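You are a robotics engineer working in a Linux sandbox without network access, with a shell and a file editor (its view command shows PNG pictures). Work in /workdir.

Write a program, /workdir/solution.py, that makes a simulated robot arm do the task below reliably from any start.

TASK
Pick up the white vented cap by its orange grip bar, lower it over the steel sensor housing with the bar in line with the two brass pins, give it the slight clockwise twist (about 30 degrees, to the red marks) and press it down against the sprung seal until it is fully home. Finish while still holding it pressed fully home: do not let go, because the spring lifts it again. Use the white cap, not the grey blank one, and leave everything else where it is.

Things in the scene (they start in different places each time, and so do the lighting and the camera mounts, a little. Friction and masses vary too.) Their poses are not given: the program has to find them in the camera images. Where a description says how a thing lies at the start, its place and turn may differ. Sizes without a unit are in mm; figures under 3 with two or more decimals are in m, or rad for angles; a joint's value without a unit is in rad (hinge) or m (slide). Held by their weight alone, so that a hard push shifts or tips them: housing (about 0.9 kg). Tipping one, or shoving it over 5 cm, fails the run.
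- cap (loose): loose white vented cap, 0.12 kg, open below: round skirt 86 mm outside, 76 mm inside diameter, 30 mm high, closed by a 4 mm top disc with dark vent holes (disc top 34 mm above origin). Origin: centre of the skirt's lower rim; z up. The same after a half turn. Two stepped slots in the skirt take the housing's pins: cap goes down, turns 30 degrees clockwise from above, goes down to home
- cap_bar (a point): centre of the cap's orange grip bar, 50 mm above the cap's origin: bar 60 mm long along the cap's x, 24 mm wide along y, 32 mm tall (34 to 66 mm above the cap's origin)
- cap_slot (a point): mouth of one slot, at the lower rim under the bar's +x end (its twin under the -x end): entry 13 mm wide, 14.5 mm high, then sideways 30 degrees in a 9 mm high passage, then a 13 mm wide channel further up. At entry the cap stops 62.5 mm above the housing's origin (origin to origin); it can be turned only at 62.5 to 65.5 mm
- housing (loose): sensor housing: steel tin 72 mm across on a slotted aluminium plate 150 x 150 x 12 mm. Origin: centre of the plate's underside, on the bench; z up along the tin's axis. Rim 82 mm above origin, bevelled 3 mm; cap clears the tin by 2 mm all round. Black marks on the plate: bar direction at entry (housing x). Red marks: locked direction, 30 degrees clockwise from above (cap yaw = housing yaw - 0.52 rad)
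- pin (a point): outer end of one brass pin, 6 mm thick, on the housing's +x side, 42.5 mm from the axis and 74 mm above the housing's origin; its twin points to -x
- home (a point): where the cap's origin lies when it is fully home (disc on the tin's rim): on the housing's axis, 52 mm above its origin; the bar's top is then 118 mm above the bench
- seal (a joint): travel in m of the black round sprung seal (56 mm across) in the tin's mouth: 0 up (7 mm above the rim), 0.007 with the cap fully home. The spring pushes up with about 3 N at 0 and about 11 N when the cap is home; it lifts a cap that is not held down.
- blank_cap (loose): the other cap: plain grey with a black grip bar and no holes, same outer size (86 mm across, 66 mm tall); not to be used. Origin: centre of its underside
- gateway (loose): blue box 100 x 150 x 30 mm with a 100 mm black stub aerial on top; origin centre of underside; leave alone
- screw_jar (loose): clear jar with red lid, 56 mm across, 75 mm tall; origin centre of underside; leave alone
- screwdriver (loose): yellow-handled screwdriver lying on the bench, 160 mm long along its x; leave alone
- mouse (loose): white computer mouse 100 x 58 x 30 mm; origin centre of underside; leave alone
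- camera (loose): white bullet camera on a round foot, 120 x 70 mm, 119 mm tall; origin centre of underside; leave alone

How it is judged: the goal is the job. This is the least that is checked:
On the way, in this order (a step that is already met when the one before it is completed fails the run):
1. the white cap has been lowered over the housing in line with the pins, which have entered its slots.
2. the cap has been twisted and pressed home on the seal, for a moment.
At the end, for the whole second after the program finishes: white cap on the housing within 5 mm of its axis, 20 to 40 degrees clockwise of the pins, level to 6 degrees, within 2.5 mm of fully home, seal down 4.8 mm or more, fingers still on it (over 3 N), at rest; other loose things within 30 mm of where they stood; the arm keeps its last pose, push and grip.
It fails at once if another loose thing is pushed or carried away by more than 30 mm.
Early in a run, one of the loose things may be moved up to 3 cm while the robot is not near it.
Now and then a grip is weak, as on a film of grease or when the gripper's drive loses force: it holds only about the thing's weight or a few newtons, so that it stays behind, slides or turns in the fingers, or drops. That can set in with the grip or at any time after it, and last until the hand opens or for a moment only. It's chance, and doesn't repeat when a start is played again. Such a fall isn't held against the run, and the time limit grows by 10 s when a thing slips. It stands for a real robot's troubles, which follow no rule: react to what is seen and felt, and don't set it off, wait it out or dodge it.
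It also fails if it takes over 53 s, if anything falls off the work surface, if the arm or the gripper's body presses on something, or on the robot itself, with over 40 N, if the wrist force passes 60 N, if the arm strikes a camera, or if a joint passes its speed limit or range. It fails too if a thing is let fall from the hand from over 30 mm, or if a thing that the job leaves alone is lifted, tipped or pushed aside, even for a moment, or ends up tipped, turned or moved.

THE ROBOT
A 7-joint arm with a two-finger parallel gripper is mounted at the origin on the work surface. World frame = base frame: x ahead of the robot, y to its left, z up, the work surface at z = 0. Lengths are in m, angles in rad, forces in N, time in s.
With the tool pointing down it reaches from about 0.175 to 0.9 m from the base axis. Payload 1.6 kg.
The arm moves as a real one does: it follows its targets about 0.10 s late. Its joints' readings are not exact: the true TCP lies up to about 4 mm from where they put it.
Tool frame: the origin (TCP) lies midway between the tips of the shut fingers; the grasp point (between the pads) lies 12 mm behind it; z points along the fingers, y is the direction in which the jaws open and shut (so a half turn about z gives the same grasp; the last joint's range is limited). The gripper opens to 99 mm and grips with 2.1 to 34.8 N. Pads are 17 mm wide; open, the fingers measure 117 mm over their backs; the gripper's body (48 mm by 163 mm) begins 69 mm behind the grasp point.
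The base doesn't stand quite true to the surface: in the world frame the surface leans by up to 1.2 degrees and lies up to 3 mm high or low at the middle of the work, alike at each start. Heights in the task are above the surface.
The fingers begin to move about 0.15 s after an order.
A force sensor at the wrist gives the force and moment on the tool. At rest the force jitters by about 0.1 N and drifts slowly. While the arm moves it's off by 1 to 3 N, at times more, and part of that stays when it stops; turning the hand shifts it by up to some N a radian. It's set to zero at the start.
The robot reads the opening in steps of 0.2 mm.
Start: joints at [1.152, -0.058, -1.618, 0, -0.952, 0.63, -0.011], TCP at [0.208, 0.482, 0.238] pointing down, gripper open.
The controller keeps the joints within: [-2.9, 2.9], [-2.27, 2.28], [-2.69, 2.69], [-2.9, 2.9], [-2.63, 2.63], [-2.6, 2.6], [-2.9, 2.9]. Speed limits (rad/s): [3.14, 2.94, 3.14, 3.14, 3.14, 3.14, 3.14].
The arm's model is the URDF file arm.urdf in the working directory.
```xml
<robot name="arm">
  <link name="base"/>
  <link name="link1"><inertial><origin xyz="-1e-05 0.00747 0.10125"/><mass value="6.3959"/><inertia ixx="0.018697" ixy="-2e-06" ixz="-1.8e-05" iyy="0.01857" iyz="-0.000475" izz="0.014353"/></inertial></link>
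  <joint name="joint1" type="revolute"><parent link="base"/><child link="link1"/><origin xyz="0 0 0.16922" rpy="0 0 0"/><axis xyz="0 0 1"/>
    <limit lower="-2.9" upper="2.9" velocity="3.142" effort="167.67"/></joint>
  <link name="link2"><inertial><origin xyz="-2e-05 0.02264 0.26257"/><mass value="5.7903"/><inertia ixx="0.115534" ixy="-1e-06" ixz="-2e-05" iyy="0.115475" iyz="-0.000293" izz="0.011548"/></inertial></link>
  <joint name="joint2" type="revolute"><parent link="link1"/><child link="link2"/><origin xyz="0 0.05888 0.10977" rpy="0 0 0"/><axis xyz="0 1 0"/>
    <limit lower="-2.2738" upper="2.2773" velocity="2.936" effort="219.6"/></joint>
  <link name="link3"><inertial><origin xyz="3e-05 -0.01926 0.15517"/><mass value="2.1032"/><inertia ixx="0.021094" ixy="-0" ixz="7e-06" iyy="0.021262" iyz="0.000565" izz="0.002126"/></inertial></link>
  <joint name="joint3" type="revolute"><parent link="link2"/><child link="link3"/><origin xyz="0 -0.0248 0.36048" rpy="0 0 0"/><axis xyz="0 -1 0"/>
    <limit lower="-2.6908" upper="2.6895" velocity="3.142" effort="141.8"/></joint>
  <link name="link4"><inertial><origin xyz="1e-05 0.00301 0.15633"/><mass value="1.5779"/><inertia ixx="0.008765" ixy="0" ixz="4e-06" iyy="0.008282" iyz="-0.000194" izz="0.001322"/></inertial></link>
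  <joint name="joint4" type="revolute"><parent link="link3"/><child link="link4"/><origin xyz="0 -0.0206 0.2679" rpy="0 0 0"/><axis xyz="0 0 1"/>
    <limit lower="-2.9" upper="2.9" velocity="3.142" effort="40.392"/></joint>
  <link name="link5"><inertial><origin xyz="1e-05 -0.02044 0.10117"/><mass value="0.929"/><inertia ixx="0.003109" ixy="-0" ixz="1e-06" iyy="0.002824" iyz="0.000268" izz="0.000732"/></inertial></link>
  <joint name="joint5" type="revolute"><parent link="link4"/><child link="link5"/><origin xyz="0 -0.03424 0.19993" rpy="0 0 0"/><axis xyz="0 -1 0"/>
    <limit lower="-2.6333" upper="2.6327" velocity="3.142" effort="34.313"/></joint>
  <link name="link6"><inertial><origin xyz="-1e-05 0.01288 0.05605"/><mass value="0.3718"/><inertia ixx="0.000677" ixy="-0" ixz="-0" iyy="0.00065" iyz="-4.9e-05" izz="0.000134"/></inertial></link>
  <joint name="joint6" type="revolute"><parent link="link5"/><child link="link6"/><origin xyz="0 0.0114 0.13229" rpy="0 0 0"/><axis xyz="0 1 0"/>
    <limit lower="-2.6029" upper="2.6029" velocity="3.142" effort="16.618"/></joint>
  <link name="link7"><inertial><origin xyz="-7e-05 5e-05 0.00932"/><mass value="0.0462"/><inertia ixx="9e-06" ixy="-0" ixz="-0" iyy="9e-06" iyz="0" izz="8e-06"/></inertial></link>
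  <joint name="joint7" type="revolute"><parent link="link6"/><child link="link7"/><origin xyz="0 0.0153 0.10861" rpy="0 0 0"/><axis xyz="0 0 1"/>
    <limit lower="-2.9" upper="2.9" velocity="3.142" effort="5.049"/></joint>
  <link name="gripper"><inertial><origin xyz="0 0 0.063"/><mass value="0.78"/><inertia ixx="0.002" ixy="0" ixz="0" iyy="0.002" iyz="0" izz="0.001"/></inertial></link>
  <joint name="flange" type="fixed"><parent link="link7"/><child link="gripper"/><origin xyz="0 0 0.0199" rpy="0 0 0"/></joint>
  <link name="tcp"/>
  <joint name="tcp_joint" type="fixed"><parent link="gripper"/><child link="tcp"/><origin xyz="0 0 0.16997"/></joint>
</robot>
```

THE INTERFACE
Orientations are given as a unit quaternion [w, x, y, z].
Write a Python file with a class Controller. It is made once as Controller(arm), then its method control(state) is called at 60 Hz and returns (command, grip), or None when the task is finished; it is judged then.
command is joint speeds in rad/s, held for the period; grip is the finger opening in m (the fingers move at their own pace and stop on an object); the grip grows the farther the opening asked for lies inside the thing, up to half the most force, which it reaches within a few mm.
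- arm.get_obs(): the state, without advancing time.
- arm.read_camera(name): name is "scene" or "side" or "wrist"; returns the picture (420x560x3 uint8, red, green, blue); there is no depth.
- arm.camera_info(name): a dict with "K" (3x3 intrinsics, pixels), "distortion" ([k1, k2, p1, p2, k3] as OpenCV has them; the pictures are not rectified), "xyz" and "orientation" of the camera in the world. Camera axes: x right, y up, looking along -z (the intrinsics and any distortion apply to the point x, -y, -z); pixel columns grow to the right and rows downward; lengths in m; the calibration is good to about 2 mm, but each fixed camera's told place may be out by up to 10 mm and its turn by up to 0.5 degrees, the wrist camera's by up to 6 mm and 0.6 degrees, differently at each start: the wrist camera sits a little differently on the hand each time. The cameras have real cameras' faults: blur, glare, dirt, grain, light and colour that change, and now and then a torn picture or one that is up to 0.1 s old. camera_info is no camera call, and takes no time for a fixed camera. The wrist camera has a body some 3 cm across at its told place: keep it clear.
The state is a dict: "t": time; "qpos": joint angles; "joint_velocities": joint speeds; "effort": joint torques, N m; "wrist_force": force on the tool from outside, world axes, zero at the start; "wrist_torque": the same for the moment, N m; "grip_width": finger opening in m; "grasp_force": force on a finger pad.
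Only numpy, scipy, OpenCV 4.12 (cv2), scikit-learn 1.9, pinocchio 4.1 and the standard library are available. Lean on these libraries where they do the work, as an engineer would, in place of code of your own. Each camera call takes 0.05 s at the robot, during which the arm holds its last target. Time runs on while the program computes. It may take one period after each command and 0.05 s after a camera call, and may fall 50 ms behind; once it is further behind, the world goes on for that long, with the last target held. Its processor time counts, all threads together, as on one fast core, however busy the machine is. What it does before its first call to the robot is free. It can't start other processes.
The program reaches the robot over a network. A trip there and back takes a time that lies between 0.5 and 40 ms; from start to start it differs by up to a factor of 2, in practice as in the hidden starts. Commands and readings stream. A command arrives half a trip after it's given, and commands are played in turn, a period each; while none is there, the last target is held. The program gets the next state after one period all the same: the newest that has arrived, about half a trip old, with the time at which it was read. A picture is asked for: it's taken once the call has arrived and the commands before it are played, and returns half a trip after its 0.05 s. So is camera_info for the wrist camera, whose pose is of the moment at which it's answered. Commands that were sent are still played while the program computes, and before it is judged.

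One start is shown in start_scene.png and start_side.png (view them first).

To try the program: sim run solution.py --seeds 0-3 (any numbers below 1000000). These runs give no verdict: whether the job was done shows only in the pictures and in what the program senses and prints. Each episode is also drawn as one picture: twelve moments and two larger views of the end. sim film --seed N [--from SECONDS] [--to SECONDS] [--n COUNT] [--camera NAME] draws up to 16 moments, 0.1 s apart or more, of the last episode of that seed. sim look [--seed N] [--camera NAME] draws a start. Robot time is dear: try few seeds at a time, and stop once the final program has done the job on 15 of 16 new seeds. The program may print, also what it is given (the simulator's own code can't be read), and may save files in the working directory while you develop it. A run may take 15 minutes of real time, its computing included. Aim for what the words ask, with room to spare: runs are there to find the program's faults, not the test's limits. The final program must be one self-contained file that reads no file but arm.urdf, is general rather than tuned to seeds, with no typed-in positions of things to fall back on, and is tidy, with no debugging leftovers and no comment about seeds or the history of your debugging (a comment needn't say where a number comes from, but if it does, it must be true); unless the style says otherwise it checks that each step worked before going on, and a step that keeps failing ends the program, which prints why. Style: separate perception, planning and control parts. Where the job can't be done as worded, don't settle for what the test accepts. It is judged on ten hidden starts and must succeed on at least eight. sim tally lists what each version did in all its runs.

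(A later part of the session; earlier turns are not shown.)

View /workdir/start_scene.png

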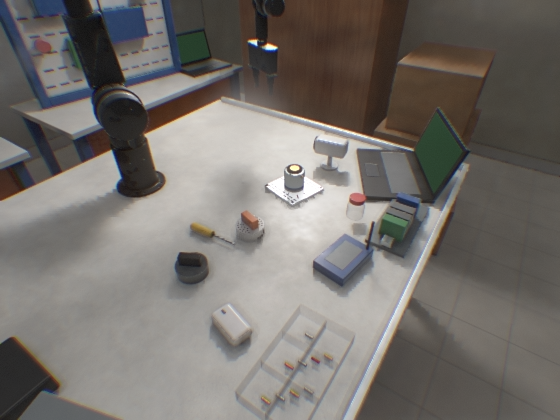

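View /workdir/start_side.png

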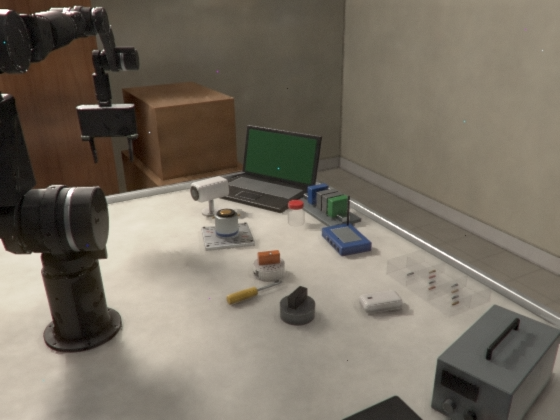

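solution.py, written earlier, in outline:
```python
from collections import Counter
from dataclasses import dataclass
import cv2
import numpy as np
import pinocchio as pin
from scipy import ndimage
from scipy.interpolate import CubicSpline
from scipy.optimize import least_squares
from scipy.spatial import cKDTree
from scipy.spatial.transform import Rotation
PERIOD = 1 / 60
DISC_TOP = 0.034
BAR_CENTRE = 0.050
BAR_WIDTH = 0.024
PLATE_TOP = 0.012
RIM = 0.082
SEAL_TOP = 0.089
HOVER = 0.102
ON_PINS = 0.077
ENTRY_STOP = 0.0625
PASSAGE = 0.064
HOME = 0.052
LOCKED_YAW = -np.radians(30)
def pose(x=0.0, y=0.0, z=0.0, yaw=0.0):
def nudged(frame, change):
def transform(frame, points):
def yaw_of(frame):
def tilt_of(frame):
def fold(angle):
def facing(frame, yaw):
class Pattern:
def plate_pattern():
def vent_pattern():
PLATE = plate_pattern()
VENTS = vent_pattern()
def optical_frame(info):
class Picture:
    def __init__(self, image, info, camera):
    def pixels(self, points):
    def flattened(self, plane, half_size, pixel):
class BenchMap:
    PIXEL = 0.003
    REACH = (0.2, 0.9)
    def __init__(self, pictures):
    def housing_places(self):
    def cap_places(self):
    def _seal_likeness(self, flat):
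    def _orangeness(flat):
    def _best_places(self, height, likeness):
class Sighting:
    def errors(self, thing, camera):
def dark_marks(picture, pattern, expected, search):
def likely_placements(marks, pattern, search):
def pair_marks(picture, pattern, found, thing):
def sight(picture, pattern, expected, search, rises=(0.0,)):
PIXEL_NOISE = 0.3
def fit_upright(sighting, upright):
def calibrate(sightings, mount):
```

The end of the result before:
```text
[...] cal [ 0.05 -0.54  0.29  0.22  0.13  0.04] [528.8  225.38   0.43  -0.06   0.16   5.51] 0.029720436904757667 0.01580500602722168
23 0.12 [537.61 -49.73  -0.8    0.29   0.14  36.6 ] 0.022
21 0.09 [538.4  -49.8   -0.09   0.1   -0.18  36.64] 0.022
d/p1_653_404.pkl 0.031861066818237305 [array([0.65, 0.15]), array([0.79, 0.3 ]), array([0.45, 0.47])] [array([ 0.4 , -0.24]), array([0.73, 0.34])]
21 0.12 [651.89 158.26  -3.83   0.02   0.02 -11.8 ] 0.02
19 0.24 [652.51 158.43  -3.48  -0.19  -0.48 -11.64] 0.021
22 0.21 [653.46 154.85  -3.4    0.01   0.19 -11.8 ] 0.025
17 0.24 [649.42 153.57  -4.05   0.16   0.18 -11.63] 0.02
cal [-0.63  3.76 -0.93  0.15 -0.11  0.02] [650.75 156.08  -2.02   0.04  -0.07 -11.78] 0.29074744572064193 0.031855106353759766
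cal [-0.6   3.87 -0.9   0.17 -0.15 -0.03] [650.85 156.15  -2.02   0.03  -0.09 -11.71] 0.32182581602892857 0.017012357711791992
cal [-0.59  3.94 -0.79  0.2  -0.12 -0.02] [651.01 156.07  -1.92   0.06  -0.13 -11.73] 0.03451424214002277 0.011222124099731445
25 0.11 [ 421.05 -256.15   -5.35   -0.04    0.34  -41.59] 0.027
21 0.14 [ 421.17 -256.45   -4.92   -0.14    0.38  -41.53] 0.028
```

```bash
cd /workdir; grep -c "^# Planning" solution.py; cat >> solution.py <<'E'


# --------------------------------------------------------------------------
# Planning
# --------------------------------------------------------------------------

TRAVEL_HEIGHT = 0.16        # of the fingertips: above everything on the bench
ABOVE_BAR = 0.09            # fingertips above the cap's origin before a grasp
SURVEY_VIEWS = ((0.22, 0.8), (TRAVEL_HEIGHT, 0.1), (TRAVEL_HEIGHT, -0.7))      # height, turn
POINTING_DOWN = pin.SE3(np.diag([-1.0, 1.0, -1.0]), np.zeros(3))


def hand_above(frame, height):
    """The hand on a frame's z axis, jaws along its y, wrist camera on its +x side."""
    return frame * pose(z=height) * POINTING_DOWN


def outward(frame):
    """The yaw that points away from the base, at which the last joint is mid-range."""
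    return np.arctan2(frame.translation[1], frame.translation[0])


def viewpoint(place, height, turn=0.0):
    return hand_above(pose(*place.translation[:2], 0, outward(place) + turn), height)


class Kinematics:
    """The arm's model. The spare freedom keeps the wrist near its starting bend."""
    SPEED = 0.6             # peak speed of the hand
    JOINT_SPEED = 1.7       # peak speed of any joint
    ACCELERATION = 1.2

    def __init__(self, start):
        self.model = pin.buildModelFromUrdf("arm.urdf")
        self.data = self.model.createData()
        self.tcp = self.model.getFrameId("tcp")
        self.bend = np.array([0, 0, 0, 0, 1, 1, 0.0])
        self.start = np.array(start)

    def forward(self, q):
        pin.framesForwardKinematics(self.model, self.data, np.asarray(q, float))
        return self.data.oMf[self.tcp].copy()

    def inverse(self, goal, q):
        """Joint angles near q that put the hand at the goal, or None."""
        for _ in range(20):
            hand = self.forward(q)
            error = np.r_[goal.translation - hand.translation,
                          pin.log3(goal.rotation @ hand.rotation.T), self.bend @ (self.start - q)]
            if np.abs(error).max() < 1e-6:
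                room = np.minimum(q - self.model.lowerPositionLimit, self.model.upperPositionLimit - q)
                return q if room.min() > 0.05 else None
            jacobian = np.vstack([pin.computeFrameJacobian(self.model, self.data, q, self.tcp,
                                                           pin.LOCAL_WORLD_ALIGNED), self.bend])
            q = q + np.linalg.solve(jacobian.T @ jacobian + 1e-6 * np.eye(7), jacobian.T @ error)
        return None

    def straight_path(self, q, goal, speed):
        """Joint angles, one row a period, for a smooth straight move; None if out of reach."""
        start = self.forward(q)
        shift = goal.translation - start.translation
        turn = pin.log3(start.rotation.T @ goal.rotation)
        shares = np.linspace(0, 1, 15)
        knots = [q]
        for share in shares[1:]:
            between = pin.SE3(start.rotation @ pin.exp3(share * turn), start.translation + share * shift)
            knots.append(self.inverse(between, knots[-1]))
            if knots[-1] is None:
                return None
        path = CubicSpline(shares, knots)
        distance = np.linalg.norm(shift)
        # A minimum-jerk move of unit length and time peaks at speed 1.875, acceleration 5.77.
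        duration = max(1.875 * distance / speed,
                       1.875 * np.abs(path(shares, 1)).max() / self.JOINT_SPEED,
                       np.sqrt(5.77 * distance / self.ACCELERATION), 0.3)
        u = np.linspace(0, 1, int(duration / PERIOD) + 2)[1:]
        return path(u ** 3 * (10 - 15 * u + 6 * u ** 2))


# --------------------------------------------------------------------------
# Control
# --------------------------------------------------------------------------

JAWS_WIDE = 0.099
JAWS_READY = 0.048
JAWS_SHUT = 0.010
FIRM_GRIP = 10.0
TOUCH_FORCE = 4.0
PRESS_FORCE = 20.0
ATTEMPTS = 5


class StepFailed(Exception):
    """A step didn't work; `then` is the step to go on with, by default the same again."""

    def __init__(self, reason, then=None):
        super().__init__(reason)
        self.then = then


class Robot:
    """The arm's moves and senses. Moves are generators that yield one command a period."""

    def __init__(self, arm):
        self.arm = arm
        self.state = arm.get_obs()
        self.q = np.array(self.state["qpos"], float)
        self.kinematics = Kinematics(self.q)
        self.jaws = JAWS_WIDE
        self.force = np.zeros(3)
        self.force_zero = np.zeros(3)
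        self.wrist_info = arm.camera_info("wrist")
        self.mount = self.hand.actInv(optical_frame(self.wrist_info))

    def update(self, state):
        self.state = state
        self.force += 0.3 * (np.asarray(state["wrist_force"]) - self.force)

    @property
    def hand(self):
        return self.kinematics.forward(self.state["qpos"])

    @property
    def target(self):
        return self.kinematics.forward(self.q)

    @property
    def contact_force(self):
        return self.force - self.force_zero

    @property
    def holding(self):
        return self.jaws == JAWS_SHUT and self.state["grip_width"] > BAR_WIDTH - 0.004

    def _send(self, q):
        speeds = (q - self.q) / PERIOD
        self.q = q
        return speeds, self.jaws

    def wait(self, duration):
        for _ in range(round(duration / PERIOD)):
            yield self._send(self.q)

    def move(self, goal, speed=Kinematics.SPEED):
        path = self.kinematics.straight_path(self.q, goal, speed)
        if path is None:
            raise StepFailed("the goal is out of reach")
        for q in path:
            yield self._send(q)

    def rise(self, distance):
        yield from self.move(pose(z=distance) * self.target)

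    def creep(self, axis, rise_speed, turn_speed=0.0):
        """One period along and about a frame's z axis, giving way to sideways force."""
        sideways = (axis.rotation.T @ self.contact_force)[:2]
        give = np.clip(0.0008 * (sideways - np.clip(sideways, -1.5, 1.5)), -0.006, 0.006)
        change = pose(*np.r_[give, rise_speed, turn_speed] * PERIOD)
        q = self.kinematics.inverse(axis * change * axis.inverse() * self.target, self.q)
        if q is None:
            raise StepFailed("the goal is out of reach")
        yield self._send(q)

    def feel_down(self, axis, free, further):
        """Go down an axis until something resists; slowly once `free` has been covered."""
        covered = 0.0
        while covered < free + further:
            if self.contact_force @ axis.rotation[:, 2] > TOUCH_FORCE:
                return True
            speed = np.clip(min(0.008 + 10 * covered, 4 * (free - covered)), 0.008, 0.025)
            covered += speed * PERIOD
            yield from self.creep(axis, -speed)
        return False

    def set_jaws(self, opening):
        """Order an opening and wait until the fingers have stopped."""
        self.jaws = opening
        yield from self.wait(0.3)
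        for _ in range(15):
            width = self.state["grip_width"]
            yield from self.wait(0.1)
            if abs(self.state["grip_width"] - width) < 0.0003:
                return

    def zero_force(self):
        readings = []
        for command in self.wait(0.15):
            yield command
            readings.append(self.state["wrist_force"])
        self.force_zero = np.mean(readings, axis=0)

    def fixed_pictures(self):
        infos = {name: self.arm.camera_info(name) for name in ("scene", "side")}
        return [Picture(self.arm.read_camera(name), info, optical_frame(info))
                for name, info in infos.items()]

    def wrist_picture(self):
        """A picture taken once the hand has been still for longer than a picture can be old."""
        yield from self.wait(0.1)
        for _ in range(8):
            before = self.hand
            yield from self.wait(0.12)
            drift = pin.log6(before.actInv(self.hand))
            if np.linalg.norm(drift.linear) + 0.2 * np.linalg.norm(drift.angular) < 0.0006:
                break
        image = self.arm.read_camera("wrist")
        yield from self.wait(PERIOD)
        return Picture(image, self.wrist_info, self.hand * self.mount)


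class Controller:
    """The job as a chain of steps. Each is a generator that returns the next step."""

    def __init__(self, arm):
        self.robot = Robot(arm)
        self.housing = None     # poses as last known
        self.cap = None
        self.held = None        # the cap in the hand's frame as last seen,
        self.gripped = None     # and as it was when the fingers had just shut
        self.pressing = False
        self.job = self._run()

    def control(self, state):
        self.robot.update(state)
        if self.held is not None and self.robot.holding:
            self.cap = self.robot.hand * self.held
        return next(self.job, None)

    def _run(self):
        step, failures = self._survey, Counter()
        while step is not None:
            try:
                step = yield from step()
            except StepFailed as failure:
                name = step.__name__.strip("_").replace("_", " ")
                failures[name] += 1
                print(f"{self.robot.state['t']:.1f} s, {name}: {failure}")
                if failures[name] == ATTEMPTS:
                    print(f"Giving up: '{name}' has failed {ATTEMPTS} times.")
                    return
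                step = failure.then or step
        print("The cap is twisted and held pressed home.")

    # Looking and checking

    def _look_for(self, pattern, expected, search, rises=(0.0,)):
        for _ in range(2):
            picture = yield from self.robot.wrist_picture()
            sighting = sight(picture, pattern, expected, search, rises)
            if sighting:
                return sighting
        return None

    def _search(self, pattern, places, height, turn, rises=(0.0,)):
        """Look from above at each place in turn until the pattern is seen."""
        for place in places:
            below = TRAVEL_HEIGHT - self.robot.target.translation[2]
            if below > 0.01:
                yield from self.robot.rise(below)
            yield from self.robot.move(viewpoint(place, height, turn))
            sighting = yield from self._look_for(pattern, pose(*place.translation[:2]), 0.08, rises)
            if sighting:
                return sighting
        return None

    def _check_holding(self):
        if not self.robot.holding:
            raise StepFailed("the cap is not in the fingers", then=self._find_cap)

    def _measure(self, with_housing):
        """Update the cap's pose in the hand and, from the same picture, the housing's."""
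        robot = self.robot
        for rises in ((0.0,), (0.0, -0.012, -0.024), (0.006, -0.006, -0.018)):
            picture = yield from robot.wrist_picture()
            self._check_holding()
            cap = sight(picture, VENTS, robot.hand * self.held, 0.02, rises)
            plate = sight(picture, PLATE, self.housing, 0.04) if with_housing else None
            if cap and (plate or not with_housing):
                self.cap = facing(cap.thing, yaw_of(robot.hand * POINTING_DOWN))
                self.held = robot.hand.actInv(self.cap)
                if plate:
                    self.housing = facing(fit_upright(plate, self.housing), yaw_of(self.housing))
                return True
        return False

    def _grip_spoiled(self):
        slip = pin.log6(self.gripped.actInv(self.held))
        return (np.linalg.norm(slip.linear) > 0.003 or np.linalg.norm(slip.angular) > np.radians(4)
                or self.robot.state["grasp_force"] < FIRM_GRIP)

    def _seat(self):
        """The cap's distance from the housing's axis, and its height and yaw on the housing."""
        seat = self.housing.actInv(self.cap)
        return np.hypot(*seat.translation[:2]), seat.translation[2], fold(yaw_of(seat))

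    def _inspect(self):
        """Look at the cap on the housing; grip it afresh if the grip has given way."""
        if not (yield from self._measure(with_housing=True)):
            raise StepFailed("the marks on the cap and the plate can't be made out")
        if self._grip_spoiled():
            raise StepFailed("the grip has given way", then=self._let_go)
        return self._seat()

    # Steps

    def _survey(self):
        """Find the housing and calibrate the wrist camera on its plate."""
        robot = self.robot
        places = BenchMap(robot.fixed_pictures()).housing_places()
        sightings = [(yield from self._search(PLATE, places, *SURVEY_VIEWS[0]))]
        for view in SURVEY_VIEWS[1:]:
            if sightings[-1]:
                sightings.append((yield from self._search(PLATE, [sightings[-1].thing], *view)))
        if not sightings[-1]:
            raise StepFailed("the housing was not seen")
        mount, housing, disagreement = calibrate(sightings, robot.mount)
        if disagreement > 0.0015:
            raise StepFailed("the views of the housing disagree")
        robot.mount = mount
        self.housing = facing(housing, outward(housing) - LOCKED_YAW / 2)
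        return self._find_cap

    def _find_cap(self):
        """Look where the cap was last known to be, then where the fixed cameras suggest."""
        robot = self.robot
        robot.jaws, self.held = JAWS_WIDE, None
        sighting = None
        if self.cap is not None:
            yield from robot.set_jaws(JAWS_READY)
            sighting = yield from self._search(VENTS, [self.cap], 0.19, 0.0, (0.0, 0.03, 0.06, 0.085))
        if not sighting:
            places = BenchMap(robot.fixed_pictures()).cap_places()
            sighting = yield from self._search(VENTS, places, TRAVEL_HEIGHT, 0.0)
        if not sighting or tilt_of(sighting.thing) > np.radians(35):
            raise StepFailed("no upright white cap was seen")
        self.cap = facing(sighting.thing, outward(sighting.thing))
        yield from robot.move(pose(z=0.03) * hand_above(self.cap, ABOVE_BAR))
        return self._grasp

    def _grasp(self):
        """Grip the bar just above the disc, which is found by touch."""
        robot = self.robot
        robot.jaws = JAWS_READY
        yield from robot.move(hand_above(self.cap, ABOVE_BAR))
        sighting = yield from self._look_for(VENTS, self.cap, 0.04)
        if not sighting:
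            raise StepFailed("the cap is not under the hand", then=self._find_cap)
        cap = sighting.thing
        if tilt_of(cap) < np.radians(2.5):
            cap = fit_upright(sighting, self.housing)
        moved = np.linalg.norm(cap.translation - self.cap.translation)
        self.cap = facing(cap, yaw_of(self.cap))
        if moved > 0.005:
            yield from robot.move(hand_above(self.cap, ABOVE_BAR))
        yield from robot.move(hand_above(self.cap, DISC_TOP + 0.008))
        yield from robot.wait(0.2)
        yield from robot.zero_force()
        if not (yield from robot.feel_down(self.cap, 0.0, 0.018)):
            raise StepFailed("the fingertips did not meet the disc", then=self._find_cap)
        yield from robot.move(robot.hand * pose(z=-0.001))
        yield from robot.set_jaws(JAWS_SHUT)
        self._check_holding()
        self.held = hand_above(pose(), DISC_TOP + 0.001).inverse()
        if not (yield from self._measure(with_housing=False)):
            raise StepFailed("the cap can't be made out in the hand", then=self._let_go)
        self.gripped = self.held
        if robot.state["grasp_force"] < FIRM_GRIP or robot.state["grip_width"] > BAR_WIDTH + 0.003:
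            raise StepFailed("the grip is weak or askew", then=self._let_go)
        offset, height, _ = self._seat()
        return self._twist if offset < 0.008 and height < PASSAGE + 0.003 else self._lift

    def _let_go(self):
        """Release the cap where it is supported, to grip it afresh."""
        self.held = None
        yield from self.robot.set_jaws(JAWS_READY)
        return self._grasp

    def _lift(self):
        """Lift the cap a little and see that it has come along."""
        robot = self.robot
        standing = self.cap
        yield from robot.rise(0.012)
        seen = yield from self._measure(with_housing=False)
        if not seen or self._grip_spoiled():
            yield from robot.rise(min(0.001 + standing.translation[2] - self.cap.translation[2], 0))
            raise StepFailed("the grip has given way", then=self._let_go)
        return self._carry

    def _carry(self):
        """Bring the cap over the housing and line it up with the pins by sight."""
        robot = self.robot
        yield from robot.rise(max(HOVER - self._seat()[1], 0))
        for _ in range(4):
            self._check_holding()
            yield from robot.move(self.housing * pose(z=HOVER) * self.held.inverse(), speed=0.35)
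            if not (yield from self._measure(with_housing=True)):
                raise StepFailed("the marks on the cap and the plate can't be made out")
            offset, _, yaw = self._seat()
            if offset < 0.0008 and abs(yaw) < np.radians(1):
                return self._lower
        raise StepFailed("the cap would not line up with the housing")

    def _lower(self):
        """Lower the cap until the tops of its entry slots rest on the pins."""
        robot = self.robot
        yield from robot.zero_force()
        yield from robot.feel_down(self.housing, self._seat()[1] - ENTRY_STOP, 0.006)
        yield from robot.rise(robot.hand.translation[2] + PASSAGE - ENTRY_STOP - robot.target.translation[2])
        _, height, _ = yield from self._inspect()
        if height > PASSAGE + 0.003:
            raise StepFailed("the pins have not entered the slots", then=self._carry)
        return self._twist

    def _twist(self):
        """Turn the cap clockwise with the pins in the middle of the passages."""
        robot = self.robot
        remaining = LOCKED_YAW - self._seat()[2]
        for tick in range(round(2.5 / PERIOD)):
            if abs(remaining) < 0.002:
                break
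            self._check_holding()
            turn_speed = np.sign(remaining) * min(0.45, 1.5 * tick * PERIOD, np.sqrt(2 * abs(remaining)))
            remaining -= turn_speed * PERIOD
            push = robot.contact_force[2]
            yield from robot.creep(self.housing, 0.0005 * (push - np.clip(push, -2, 2)), turn_speed)
        _, _, yaw = yield from self._inspect()
        if abs(yaw - LOCKED_YAW) > np.radians(2.5):
            raise StepFailed("the cap has not turned to the red marks")
        return self._press

    def _press(self):
        """Press well beyond the spring's force, and see that the cap is home."""
        robot = self.robot
        steady = 0.0
        for _ in range(round(5 / PERIOD)):
            self._check_holding()
            excess = robot.contact_force[2] - PRESS_FORCE
            steady = steady + PERIOD if abs(excess) < 2 else 0.0
            if steady > 0.5:
                break
            yield from robot.creep(self.housing, 0.0004 * excess)
        offset, height, yaw = yield from self._inspect()
        if (height > HOME + 0.0015 or offset > 0.004 or abs(yaw - LOCKED_YAW) > np.radians(6)
                or robot.contact_force[2] < 0.75 * PRESS_FORCE):
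            raise StepFailed("the cap is not fully home")
        return None
E
cat > mk.sh <<'E'
cat solution.py devtail.py > dev.py
E
cat > devtail.py <<'E'

import pickle
np.set_printoptions(precision=1,suppress=True,linewidth=170)
def show(T): return np.r_[T.translation*1e3,np.degrees(pin.rpy.matrixToRpy(T.rotation))]
_PICS=[];_LOG=[];_T=[0];_N=[]
_sight=sight
def sight(picture,pattern,expected,search,rises=(0.0,)):
    s=_sight(picture,pattern,expected,search,rises)
    _PICS.append(dict(t=_T[0],n='wrist',im=picture.image,K=picture.K,distortion=picture.distortion,cam=picture.camera.homogeneous,plate=pattern is PLATE,exp=expected.homogeneous,search=search,rises=rises,ok=s and len(s.points)))
    _N.append(('P' if pattern is PLATE else 'v')+str(len(s.points) if s else '-'))
    return s
_cal=calibrate
def calibrate(s,m):
    r=_cal(s,m);_N.append(f'cal{show(m.actInv(r[0]))} H{show(r[1])} {r[2]*1e3:.2f}');return r
_BM=BenchMap
class BenchMap(_BM):
    def __init__(s,p):
        super().__init__(p)
        for picture in p:_PICS.append(dict(t=_T[0],n='fixed',im=picture.image,K=picture.K,distortion=picture.distortion,cam=picture.camera.homogeneous))
_C=Controller
class Controller(_C):
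    def _measure(s,*a,**k):
        r=yield from _C._measure(s,*a,**k)
        st=s.robot.state
        print(f"  {st['t']:.1f} {s.job.gi_frame.f_locals['step'].__name__}",*_N,'seat',show(s.housing.actInv(s.cap)),'held',show(POINTING_DOWN*s.held),'F',s.robot.contact_force,f"g {st['grasp_force']:.1f} {st['grip_width']*1e3:.1f}");_N.clear()
        return r
    def control(s,st):
        _T[0]=st['t']
        r=_C.control(s,st)
        _LOG.append((st,s.robot.q,s.robot.force_zero,s.job.gi_frame.f_locals['step'].__name__ if s.job.gi_frame else ''))
        if r is None:
            n='d/r_%d.pkl'%(abs(_PICS[0]['cam'][0,3])*1e6%1e5);print(n)
            pickle.dump((_PICS,_LOG),open(n,'wb'))
        return r
E
cat > tr.py <<'E'
from solution import *
import pickle,sys
np.set_printoptions(precision=1,suppress=True,linewidth=170)
D,L=pickle.load(open(sys.argv[1],'rb'));K=Kinematics(L[0][1]);a,b,n=map(float,sys.argv[2:5])
for st,q,z,nm in L[::int(n)]:
    if a<st['t']<b:
        h=K.forward(st['qpos']);t=K.forward(q)
        print(f"{st['t']:.2f} {nm:8}",h.translation*1e3,f"{np.degrees(yaw_of(h*POINTING_DOWN)):.1f}",'err',(h.translation-t.translation)*1e3,'F',st['wrist_force']-z,'M',st['wrist_torque']*100,f"g {st['grasp_force']:.1f} {st['grip_width']*1e3:.1f}")
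E
sh mk.sh; sim run dev.py --seeds 3
```

```text
0
seed 3: ran (24.41 s)
  peaks (forces smoothed over 0.04 s; joint_speed as a share of its limit): {'wrist_N': 17.16, 'joint_speed': 0.52}
  printed:
      11.3 _grasp P25 P24 P25 cal[ 0.9 -0.5  0.3  0.2  0.1  0. ] H[528.8 224.9   0.4   0.1   0.2   5.5] 0.17 v24 v25 v20 seat [ -15.  -275.1    0.1    0.    -0.3   31.3] held [  0.7  -0.6 -31.9   0.1  -0.3  -0. ] F [ 0.2 -0.3 -1.8] g 17.4 23.9
      12.2 _lift v20 seat [ -15.  -275.1   12.2    0.    -0.4   31.3] held [  0.7  -0.6 -31.9   0.1  -0.3   0. ] F [ 0.1 -0.2 -1.9] g 17.4 23.9
      14.9 _carry v19 P16 seat [ -0.2  -0.  102.    0.1  -0.2  -0.1] held [  0.6  -0.6 -32.2   0.2  -0.5  -0. ] F [-0.4 -0.2 -2. ] g 17.4 23.9
      17.8 _lower v18 P16 seat [-0.7 -0.1 62.9  0.2 -0.2 -0.2] held [  0.6  -0.6 -32.3   0.3  -0.5  -0.1] F [0.9 0.1 0.4] g 17.4 23.9
      19.7 _twist v19 P16 seat [ -0.3   0.3  63.7   0.1  -0.1 -29.8] held [  0.6  -0.6 -32.3   0.2  -0.4  -0.1] F [ 0.7 -0.3  0.3] g 17.4 23.9
      23.1 _press v19 P16 seat [  0.2   0.3  51.7   0.3  -0.4 -29.9] held [  0.7  -0.6 -32.3   0.2  -0.6  -0.1] F [-2.6 -0.3 18.7] g 17.4 23.9
    The cap is twisted and held pressed home.
    d/r_92750.pkl
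seed 3 drawn, picture: /workdir/pics/film_6_3.png
1 run
```

View /workdir/pics/film_6_3.png

```bash
cd /workdir; python tr.py d/r_92750.pkl 8.5 11.3 6; python tr.py d/r_92750.pkl 15 24 8
```

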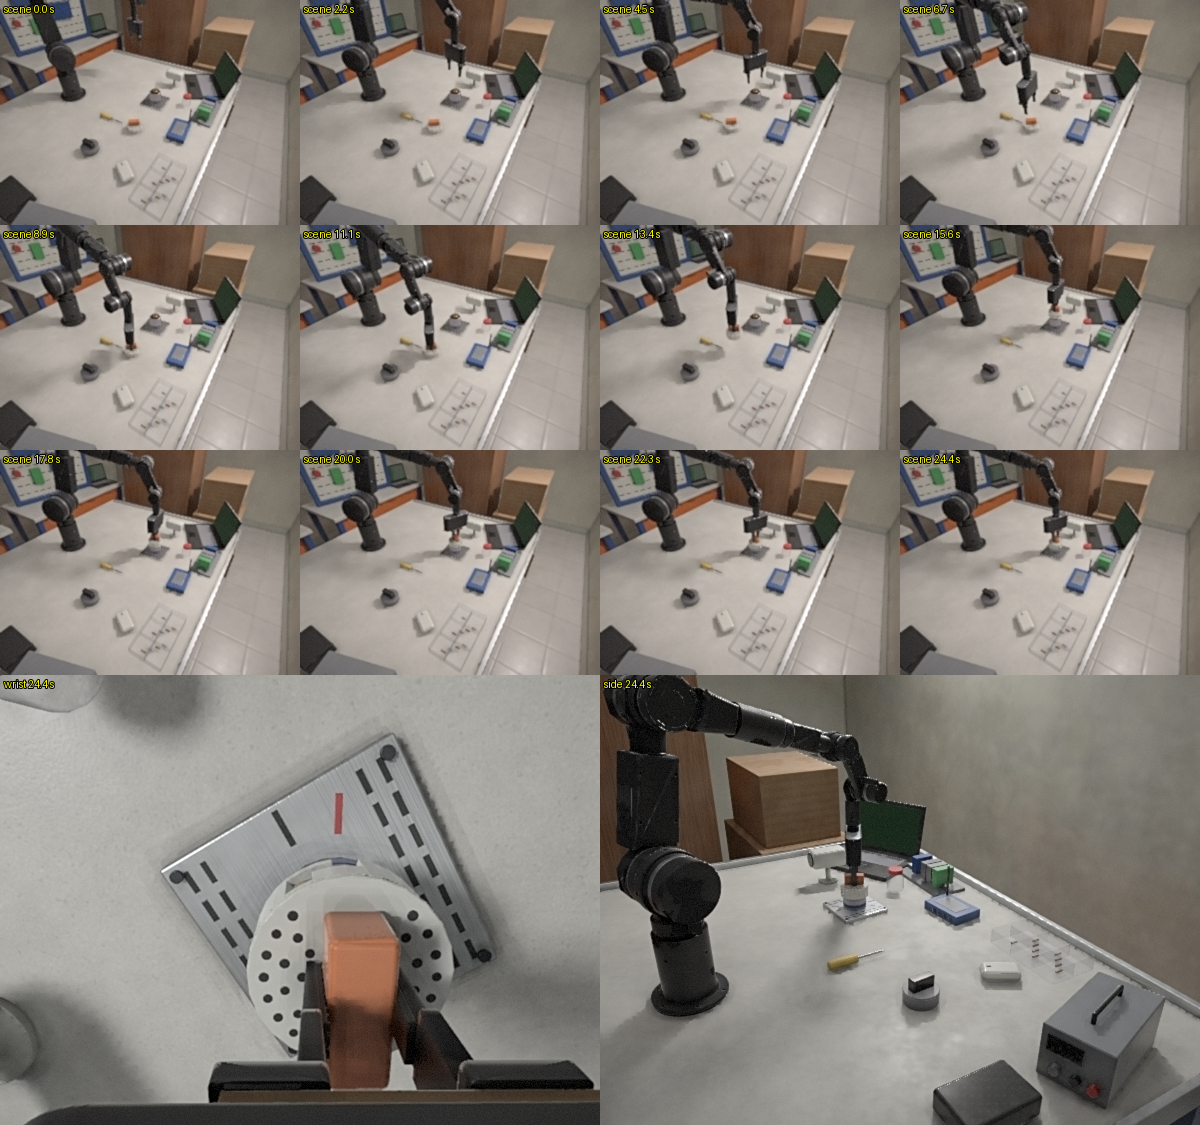

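```text
8.60 _grasp   [537.4 -50.   39. ] 36.8 err [-1.6  0.2 -2.5] F [ 0.2  0.1 -0.4] M [ 0.7 -0.7  0.3] g 0.0 48.0
8.70 _grasp   [539.2 -50.2  41.9] 36.8 err [ 0.3 -0.1  0.4] F [-0.1 -0.1 -0.2] M [ 0.1 -0.9  0. ] g 0.0 48.0
8.80 _grasp   [539.8 -50.3  42.9] 36.8 err [ 0.9 -0.2  1.7] F [-0.1  0.1 -0.1] M [ 0.3 -0.7  0.1] g 0.0 48.0
8.90 _grasp   [539.8 -50.3  42.9] 36.8 err [ 0.9 -0.2  2.5] F [-0.1 -0.1 -0.5] M [ 0.2  0.9 -0.7] g 0.0 48.0
9.00 _grasp   [540.1 -50.3  42.4] 36.8 err [ 1.2 -0.2  2.8] F [ 0.7 -0.4 -0.4] M [ 0.2 -0.2 -0.1] g 0.0 48.0
9.10 _grasp   [540.  -50.3  41.2] 36.8 err [ 1.1 -0.2  2.3] F [ 0.7  0.1 -0.2] M [ 0.1  0.1 -0. ] g 0.0 48.0
9.20 _grasp   [539.5 -50.2  39.8] 36.8 err [ 0.6 -0.1  1.7] F [-0.1 -0.4 -0.4] M [ 0.5  0.9 -0.2] g 0.0 48.0
9.30 _grasp   [539.2 -50.2  38.6] 36.8 err [ 0.3 -0.   1.4] F [-0.3 -0.3  0.3] M [ 0.6  0.5 -0.2] g 0.0 48.0
9.40 _grasp   [539.2 -50.2  37.8] 36.8 err [ 0.3 -0.   1.3] F [-0.3 -0.5 -0.2] M [ 0.3 -0.2  0.2] g 0.0 48.0
9.50 _grasp   [539.2 -50.2  36.9] 36.8 err [ 0.3 -0.   1.3] F [ 0.2 -0.8  0.3] M [ 0.3  0.1 -0.3] g 0.0 48.0
9.60 _grasp   [539.1 -50.2  36.1] 36.8 err [ 0.2 -0.1  1.2] F [-0.2 -0.5  0.2] M [ 0.3  0.3 -0.5] g 0.0 48.0
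9.70 _grasp   [539.1 -50.2  35.3] 36.8 err [ 0.2 -0.1  1.2] F [-0.4 -0.5 -0. ] M [-0.3  0.2  0.4] g 0.0 48.0
9.80 _grasp   [539.1 -50.2  34.5] 36.8 err [ 0.2 -0.1  1.2] F [ 0.  -0.3  0.1] M [-0.5  0.8  0.7] g 0.0 48.0
9.90 _grasp   [539.1 -50.2  33.7] 36.8 err [ 0.2 -0.   1.2] F [ 0.1 -0.5  0.3] M [ 0.1 -0.   0.3] g 0.0 48.0
10.00 _grasp   [539.1 -50.2  32.9] 36.8 err [ 0.2 -0.1  1.2] F [-0.  -0.3 -0.3] M [-0.   0.1 -0.2] g 0.0 48.0
10.10 _grasp   [539.1 -50.2  32.1] 36.8 err [ 0.2 -0.   1.2] F [ 0.5  0.1 -0.2] M [ 0.3 -0.   0.3] g 0.0 48.0
10.20 _grasp   [539.1 -50.2  31.3] 36.8 err [ 0.2 -0.1  1.2] F [-0.2 -0.5  0.5] M [-1.2 -0.2 -0.1] g 0.2 48.0
10.30 _grasp   [539.1 -50.2  31.1] 36.8 err [ 0.2 -0.1  1.2] F [-2.3 -0.3  9.9] M [-1.3 36.6  1.1] g 5.0 48.0
10.40 _grasp   [539.1 -50.2  31.1] 36.8 err [ 0.1 -0.   0. ] F [-2.5 -0.2  9.7] M [-0.3 39.4  0.8] g 5.0 48.0
10.50 _grasp   [539.1 -50.2  31.2] 36.8 err [ 0.  -0.  -0.9] F [-1.2 -0.4  3.4] M [-3.4 15.9 -1.2] g 1.6 48.0
10.60 _grasp   [539.3 -50.2  31.5] 36.8 err [ 0.2 -0.  -0.7] F [-0.  -0.3 -0.2] M [-0.2  0.2 -0.1] g 0.0 48.0
10.70 _grasp   [539.3 -50.2  31.6] 36.8 err [ 0.2 -0.  -0.5] F [ 0.3 -0.6 -0.2] M [ 0.3 -0.9 -0.3] g 0.0 48.0
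10.80 _grasp   [539.1 -50.2  31.7] 36.8 err [ 0.  -0.  -0.4] F [ 0.  -0.3 -0.2] M [-0.5  0.1  0.5] g 0.0 38.8
10.90 _grasp   [539.1 -50.2  31.9] 36.8 err [-0.  -0.  -0.2] F [-0.2 -0.5 -2. ] M [0.9 2.5 0.5] g 17.4 23.9
11.00 _grasp   [539.  -50.2  31.9] 36.8 err [-0.1 -0.  -0.3] F [ 0.3 -0.3 -1.7] M [ 0.6 -0.1  0.5] g 17.4 23.9
11.10 _grasp   [539.  -50.2  32. ] 36.8 err [-0.1 -0.  -0.2] F [ 0.3 -0.4 -1.6] M [ 0.5 -0.4  0.1] g 17.4 23.9
11.26 _lift    [539.2 -50.3  32.2] 36.8 err [ 0.1 -0.1  0.1] F [ 0.1 -0.4 -1.8] M [-0.2  0.1 -0.3] g 17.4 23.9
15.06 _lower   [528.9 225.5 134.7] 5.4 err [ 0.1 -0.   0.5] F [-0.  -0.1  0.2] M [-0.4 -0.1  0.9] g 17.4 23.9
15.19 _lower   [528.9 225.5 134.7] 5.4 err [ 0.1 -0.   2.8] F [ 0.3  0.  -0.1] M [-0.6  0.   0. ] g 17.4 23.9
15.32 _lower   [529.4 225.7 133.4] 5.4 err [0.6 0.2 4.7] F [0.3 0.1 0.5] M [ 0.2 -1.9 -0. ] g 17.4 23.9
15.46 _lower   [528.9 225.5 129.1] 5.4 err [ 0.2 -0.   3.8] F [ 0.5 -0.2 -0.1] M [-0.5 -1.5  0.8] g 17.4 23.9
15.59 _lower   [528.8 225.4 125.2] 5.4 err [ 0.  -0.1  3.2] F [ 0.3 -0.1 -0. ] M [ 0.2 -0.4 -0. ] g 17.4 23.9
15.72 _lower   [528.9 225.4 121.9] 5.4 err [ 0.1 -0.   3.3] F [ 1.3 -0.4  0.2] M [-0.3 -1.   0.2] g 17.4 23.9
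15.86 _lower   [528.9 225.5 118.6] 5.4 err [0.2 0.  3.3] F [ 0.2 -0.1 -0.3] M [-0.4 -0.5 -0.4] g 17.4 23.9
15.99 _lower   [528.9 225.5 115.3] 5.4 err [0.2 0.  3.3] F [ 1.  -0.6 -0.3] M [-1.  -0.6  0.9] g 17.4 23.9
16.12 _lower   [528.9 225.5 111.9] 5.4 err [0.2 0.  3.3] F [ 0.2 -0.4  0. ] M [-0.3 -0.4 -0.1] g 17.4 23.9
16.26 _lower   [528.9 225.5 108.6] 5.4 err [0.2 0.  3.3] F [0.6 0.1 1.3] M [ 0.7 -0.2  0.9] g 17.4 23.9
16.39 _lower   [528.9 225.5 105.2] 5.4 err [ 0.2 -0.   3.3] F [ 0.  -0.5  0.8] M [-0.6 -0.8  0.1] g 17.4 23.9
16.52 _lower   [528.9 225.5 101.9] 5.4 err [ 0.2 -0.   2.9] F [ 0.3 -0.4 -0. ] M [ 0.3 -1.7  0.4] g 17.4 23.9
16.66 _lower   [528.7 225.4  98.9] 5.4 err [ 0.1 -0.1  1.7] F [ 0.2 -0.1  0.4] M [-0.9 -0.2  0.3] g 17.4 23.9
16.79 _lower   [528.8 225.4  97.2] 5.4 err [ 0.1 -0.   1.2] F [0.2 0.1 0.1] M [-0.9 -0.1  0.4] g 17.4 23.9
16.93 _lower   [528.9 225.5  96.3] 5.4 err [ 0.3 -0.   1.3] F [0.2 0.7 0.4] M [-0.2 -0.8  0.1] g 17.4 23.9
17.06 _lower   [528.9 225.5  95.3] 5.4 err [ 0.3 -0.   1.4] F [0.7 0.4 0.6] M [ 0.6 -0.5 -0.2] g 17.4 23.9
17.19 _lower   [529.2 225.6  94.7] 5.4 err [0.5 0.1 1.7] F [0.1 0.1 5.6] M [-6.1  4.5 -1.3] g 17.4 23.9
17.32 _lower   [529.3 225.7  94.6] 5.4 err [0.7 0.2 0.1] F [-0.4 -0.6  8.5] M [-10.9  15.5  -0.7] g 17.4 23.9
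17.46 _lower   [529.4 225.7  94.7] 5.4 err [ 0.8  0.2 -1.4] F [ 0.6 -0.1  2.9] M [-2.6 -5.  -1.1] g 17.4 23.9
17.59 _lower   [528.5 225.3  95.3] 5.4 err [-0.1 -0.1 -0.9] F [0.8 0.3 0.2] M [-0.1  0.5  0. ] g 17.4 23.9
17.73 _lower   [528.5 225.3  95.6] 5.4 err [-0.1 -0.2 -0.6] F [1.2 0.1 0.6] M [-0.3 -1.6  0.2] g 17.4 23.9
17.93 _twist   [528.8 225.4  96.1] 5.4 err [ 0.1 -0.1 -0.1] F [1.2 0.5 0.4] M [-0.5 -1.   0.4] g 17.4 23.9
18.06 _twist   [528.8 225.4  96.3] 4.5 err [ 0.2 -0.1  0.1] F [ 0.4 -0.2 -0.1] M [-0.5 -1.   0.5] g 17.4 23.9
18.19 _twist   [528.9 225.5  96.4] 2.2 err [ 0.2 -0.1  0.2] F [ 1.8 -1.4  0.1] M [-1.6 -1.   0.9] g 17.4 23.9
18.32 _twist   [528.9 225.7  96.5] -1.0 err [ 0.2 -0.   0.3] F [1.3 0.5 1.2] M [-0.3 -1.   0.3] g 17.4 23.9
18.46 _twist   [528.9 225.8  96.5] -4.5 err [0.1 0.1 0.3] F [ 0.6  0.5 -0. ] M [-0.6 -1.2  1. ] g 17.4 23.9
18.59 _twist   [528.9 225.9  96.5] -7.9 err [0.  0.2 0.4] F [1.  0.5 0.6] M [ 0.2 -0.8 -0.4] g 17.4 23.9
18.73 _twist   [528.9 226.1  96.6] -11.3 err [0.  0.3 0.4] F [ 1.   0.5 -0.4] M [-0.5 -0.6  0.7] g 17.4 23.9
18.86 _twist   [528.8 226.2  96.6] -14.7 err [-0.1  0.3  0.5] F [0.4 0.7 0.2] M [-0.6 -1.   0.1] g 17.4 23.9
18.99 _twist   [528.8 226.4  96.7] -18.2 err [-0.2  0.4  0.5] F [0.7 0.2 0.1] M [-1.6 -1.3  1.4] g 17.4 23.9
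19.12 _twist   [528.8 226.5  96.7] -21.1 err [-0.2  0.5  0.5] F [ 0.4 -0.1  0. ] M [-0.5 -0.5  0.5] g 17.4 23.9
19.26 _twist   [528.8 226.5  96.7] -23.2 err [-0.2  0.5  0.5] F [ 0.4 -0.2  0.9] M [ 0.2 -0.1  0.4] g 17.4 23.9
19.39 _twist   [528.9 226.2  96.7] -24.1 err [-0.1  0.3  0.5] F [ 0.7 -0.5  0.2] M [-1.1 -0.6  1.2] g 17.4 23.9
19.52 _twist   [529.  226.1  96.6] -24.2 err [-0.   0.1  0.4] F [ 0.8 -0.4  0.1] M [-1.6 -0.9  0.4] g 17.4 23.9
19.73 _press   [529.  226.   96.4] -24.3 err [-0.  -0.   0.6] F [ 0.7 -0.1  0.4] M [-0.7 -0.3  0.2] g 17.4 23.9
19.86 _press   [529.3 226.1  96.2] -24.3 err [0.3 0.1 1.5] F [ 1.  -0.1  0.4] M [-0.2 -1.3  0.3] g 17.4 23.9
19.99 _press   [529.7 226.2  95.4] -24.3 err [0.7 0.2 1.7] F [0.7 0.5 0.6] M [ 0.1 -1.5  0.2] g 17.4 23.9
20.12 _press   [529.4 226.1  94. ] -24.3 err [0.3 0.1 1.4] F [ 0.5 -0.2 -0.2] M [-0.3 -1.2  0.1] g 17.4 23.9
20.26 _press   [529.2 226.   92.9] -24.3 err [0.2 0.  1.3] F [ 0.2 -0.5  0.3] M [-1.  -1.4  0.9] g 17.4 23.9
20.39 _press   [529.2 226.   91.8] -24.3 err [0.2 0.1 1.3] F [ 0.1 -0.4  0. ] M [-0.7 -0.1  0.8] g 17.4 23.9
20.52 _press   [529.2 226.   91.1] -24.3 err [0.2 0.1 1.6] F [-0.6 -0.   3.4] M [-7.7 12.  -0.5] g 17.4 23.9
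20.66 _press   [529.2 226.1  90.2] -24.3 err [0.2 0.1 1.6] F [-1.  -0.6  4.2] M [-7.6 16.9 -1. ] g 17.4 23.9
20.79 _press   [529.2 226.1  89.3] -24.3 err [0.2 0.1 1.4] F [-1.3 -0.7  5.2] M [-7.1 22.2  0.4] g 17.4 23.9
20.93 _press   [529.2 226.1  88.4] -24.3 err [0.2 0.1 1.3] F [-0.5 -0.5  6.7] M [-10.2  24.7  -0.3] g 17.4 23.9
21.06 _press   [529.2 226.1  87.7] -24.3 err [0.2 0.1 1.3] F [-1.7 -0.4  7.2] M [-9.9 28.3  0.7] g 17.4 23.9
21.19 _press   [529.2 226.1  87.1] -24.3 err [0.3 0.1 1.3] F [-1.7 -0.   8. ] M [-11.1  32.4  -0.1] g 17.4 23.9
21.32 _press   [529.2 226.1  86.6] -24.3 err [0.3 0.1 1.4] F [-1.9 -0.4  9.1] M [-11.1  35.4   0.7] g 17.4 23.9
21.46 _press   [529.2 226.1  86.1] -24.3 err [0.4 0.1 1.5] F [-1.9 -0.8  9.8] M [-14.7  34.9   0.1] g 17.4 23.9
21.59 _press   [529.2 226.   85.6] -24.3 err [0.5 0.1 1.6] F [-2.4 -0.8 10. ] M [-14.1  37.    0.8] g 17.4 23.9
21.73 _press   [529.2 226.1  85.2] -24.3 err [0.6 0.1 1.7] F [-2.  -0.7 11.1] M [-14.   38.4   0.8] g 17.4 23.9
21.86 _press   [529.2 226.1  84.8] -24.3 err [0.7 0.1 1.8] F [-1.8 -0.4 11.1] M [-13.1  39.2   0.6] g 17.4 23.9
21.99 _press   [529.2 226.1  84.5] -24.3 err [0.7 0.1 1.9] F [-2.7 -0.5 13.3] M [-16.5  45.5   0.3] g 17.4 23.9
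22.12 _press   [529.2 226.1  84.4] -24.3 err [0.9 0.1 2.2] F [-3.3 -0.9 15.6] M [-18.7  56.    0.8] g 17.4 23.9
22.26 _press   [529.2 226.1  84.4] -24.3 err [1.1 0.2 2.4] F [-4.1 -0.9 18.7] M [-21.5  65.    0.5] g 17.4 23.9
22.39 _press   [529.2 226.1  84.4] -24.3 err [1.4 0.2 2.5] F [-3.9 -0.7 18.6] M [-19.7  60.4   0.6] g 17.4 23.9
22.52 _press   [529.2 226.1  84.4] -24.3 err [1.6 0.2 2.5] F [-3.2 -0.9 18.9] M [-20.9  54.5   0.5] g 17.4 23.9
22.66 _press   [529.2 226.1  84.4] -24.3 err [1.8 0.2 2.6] F [-3.  -0.4 18.4] M [-20.1  51.1   1.1] g 17.4 23.9
22.79 _press   [529.2 226.1  84.4] -24.3 err [2.  0.3 2.6] F [-2.8 -0.2 18.8] M [-19.7  47.9   2. ] g 17.4 23.9
22.93 _press   [529.2 226.1  84.4] -24.3 err [2.  0.3 2.6] F [-2.5 -0.3 18.7] M [-19.7  46.    2. ] g 17.4 23.9
```

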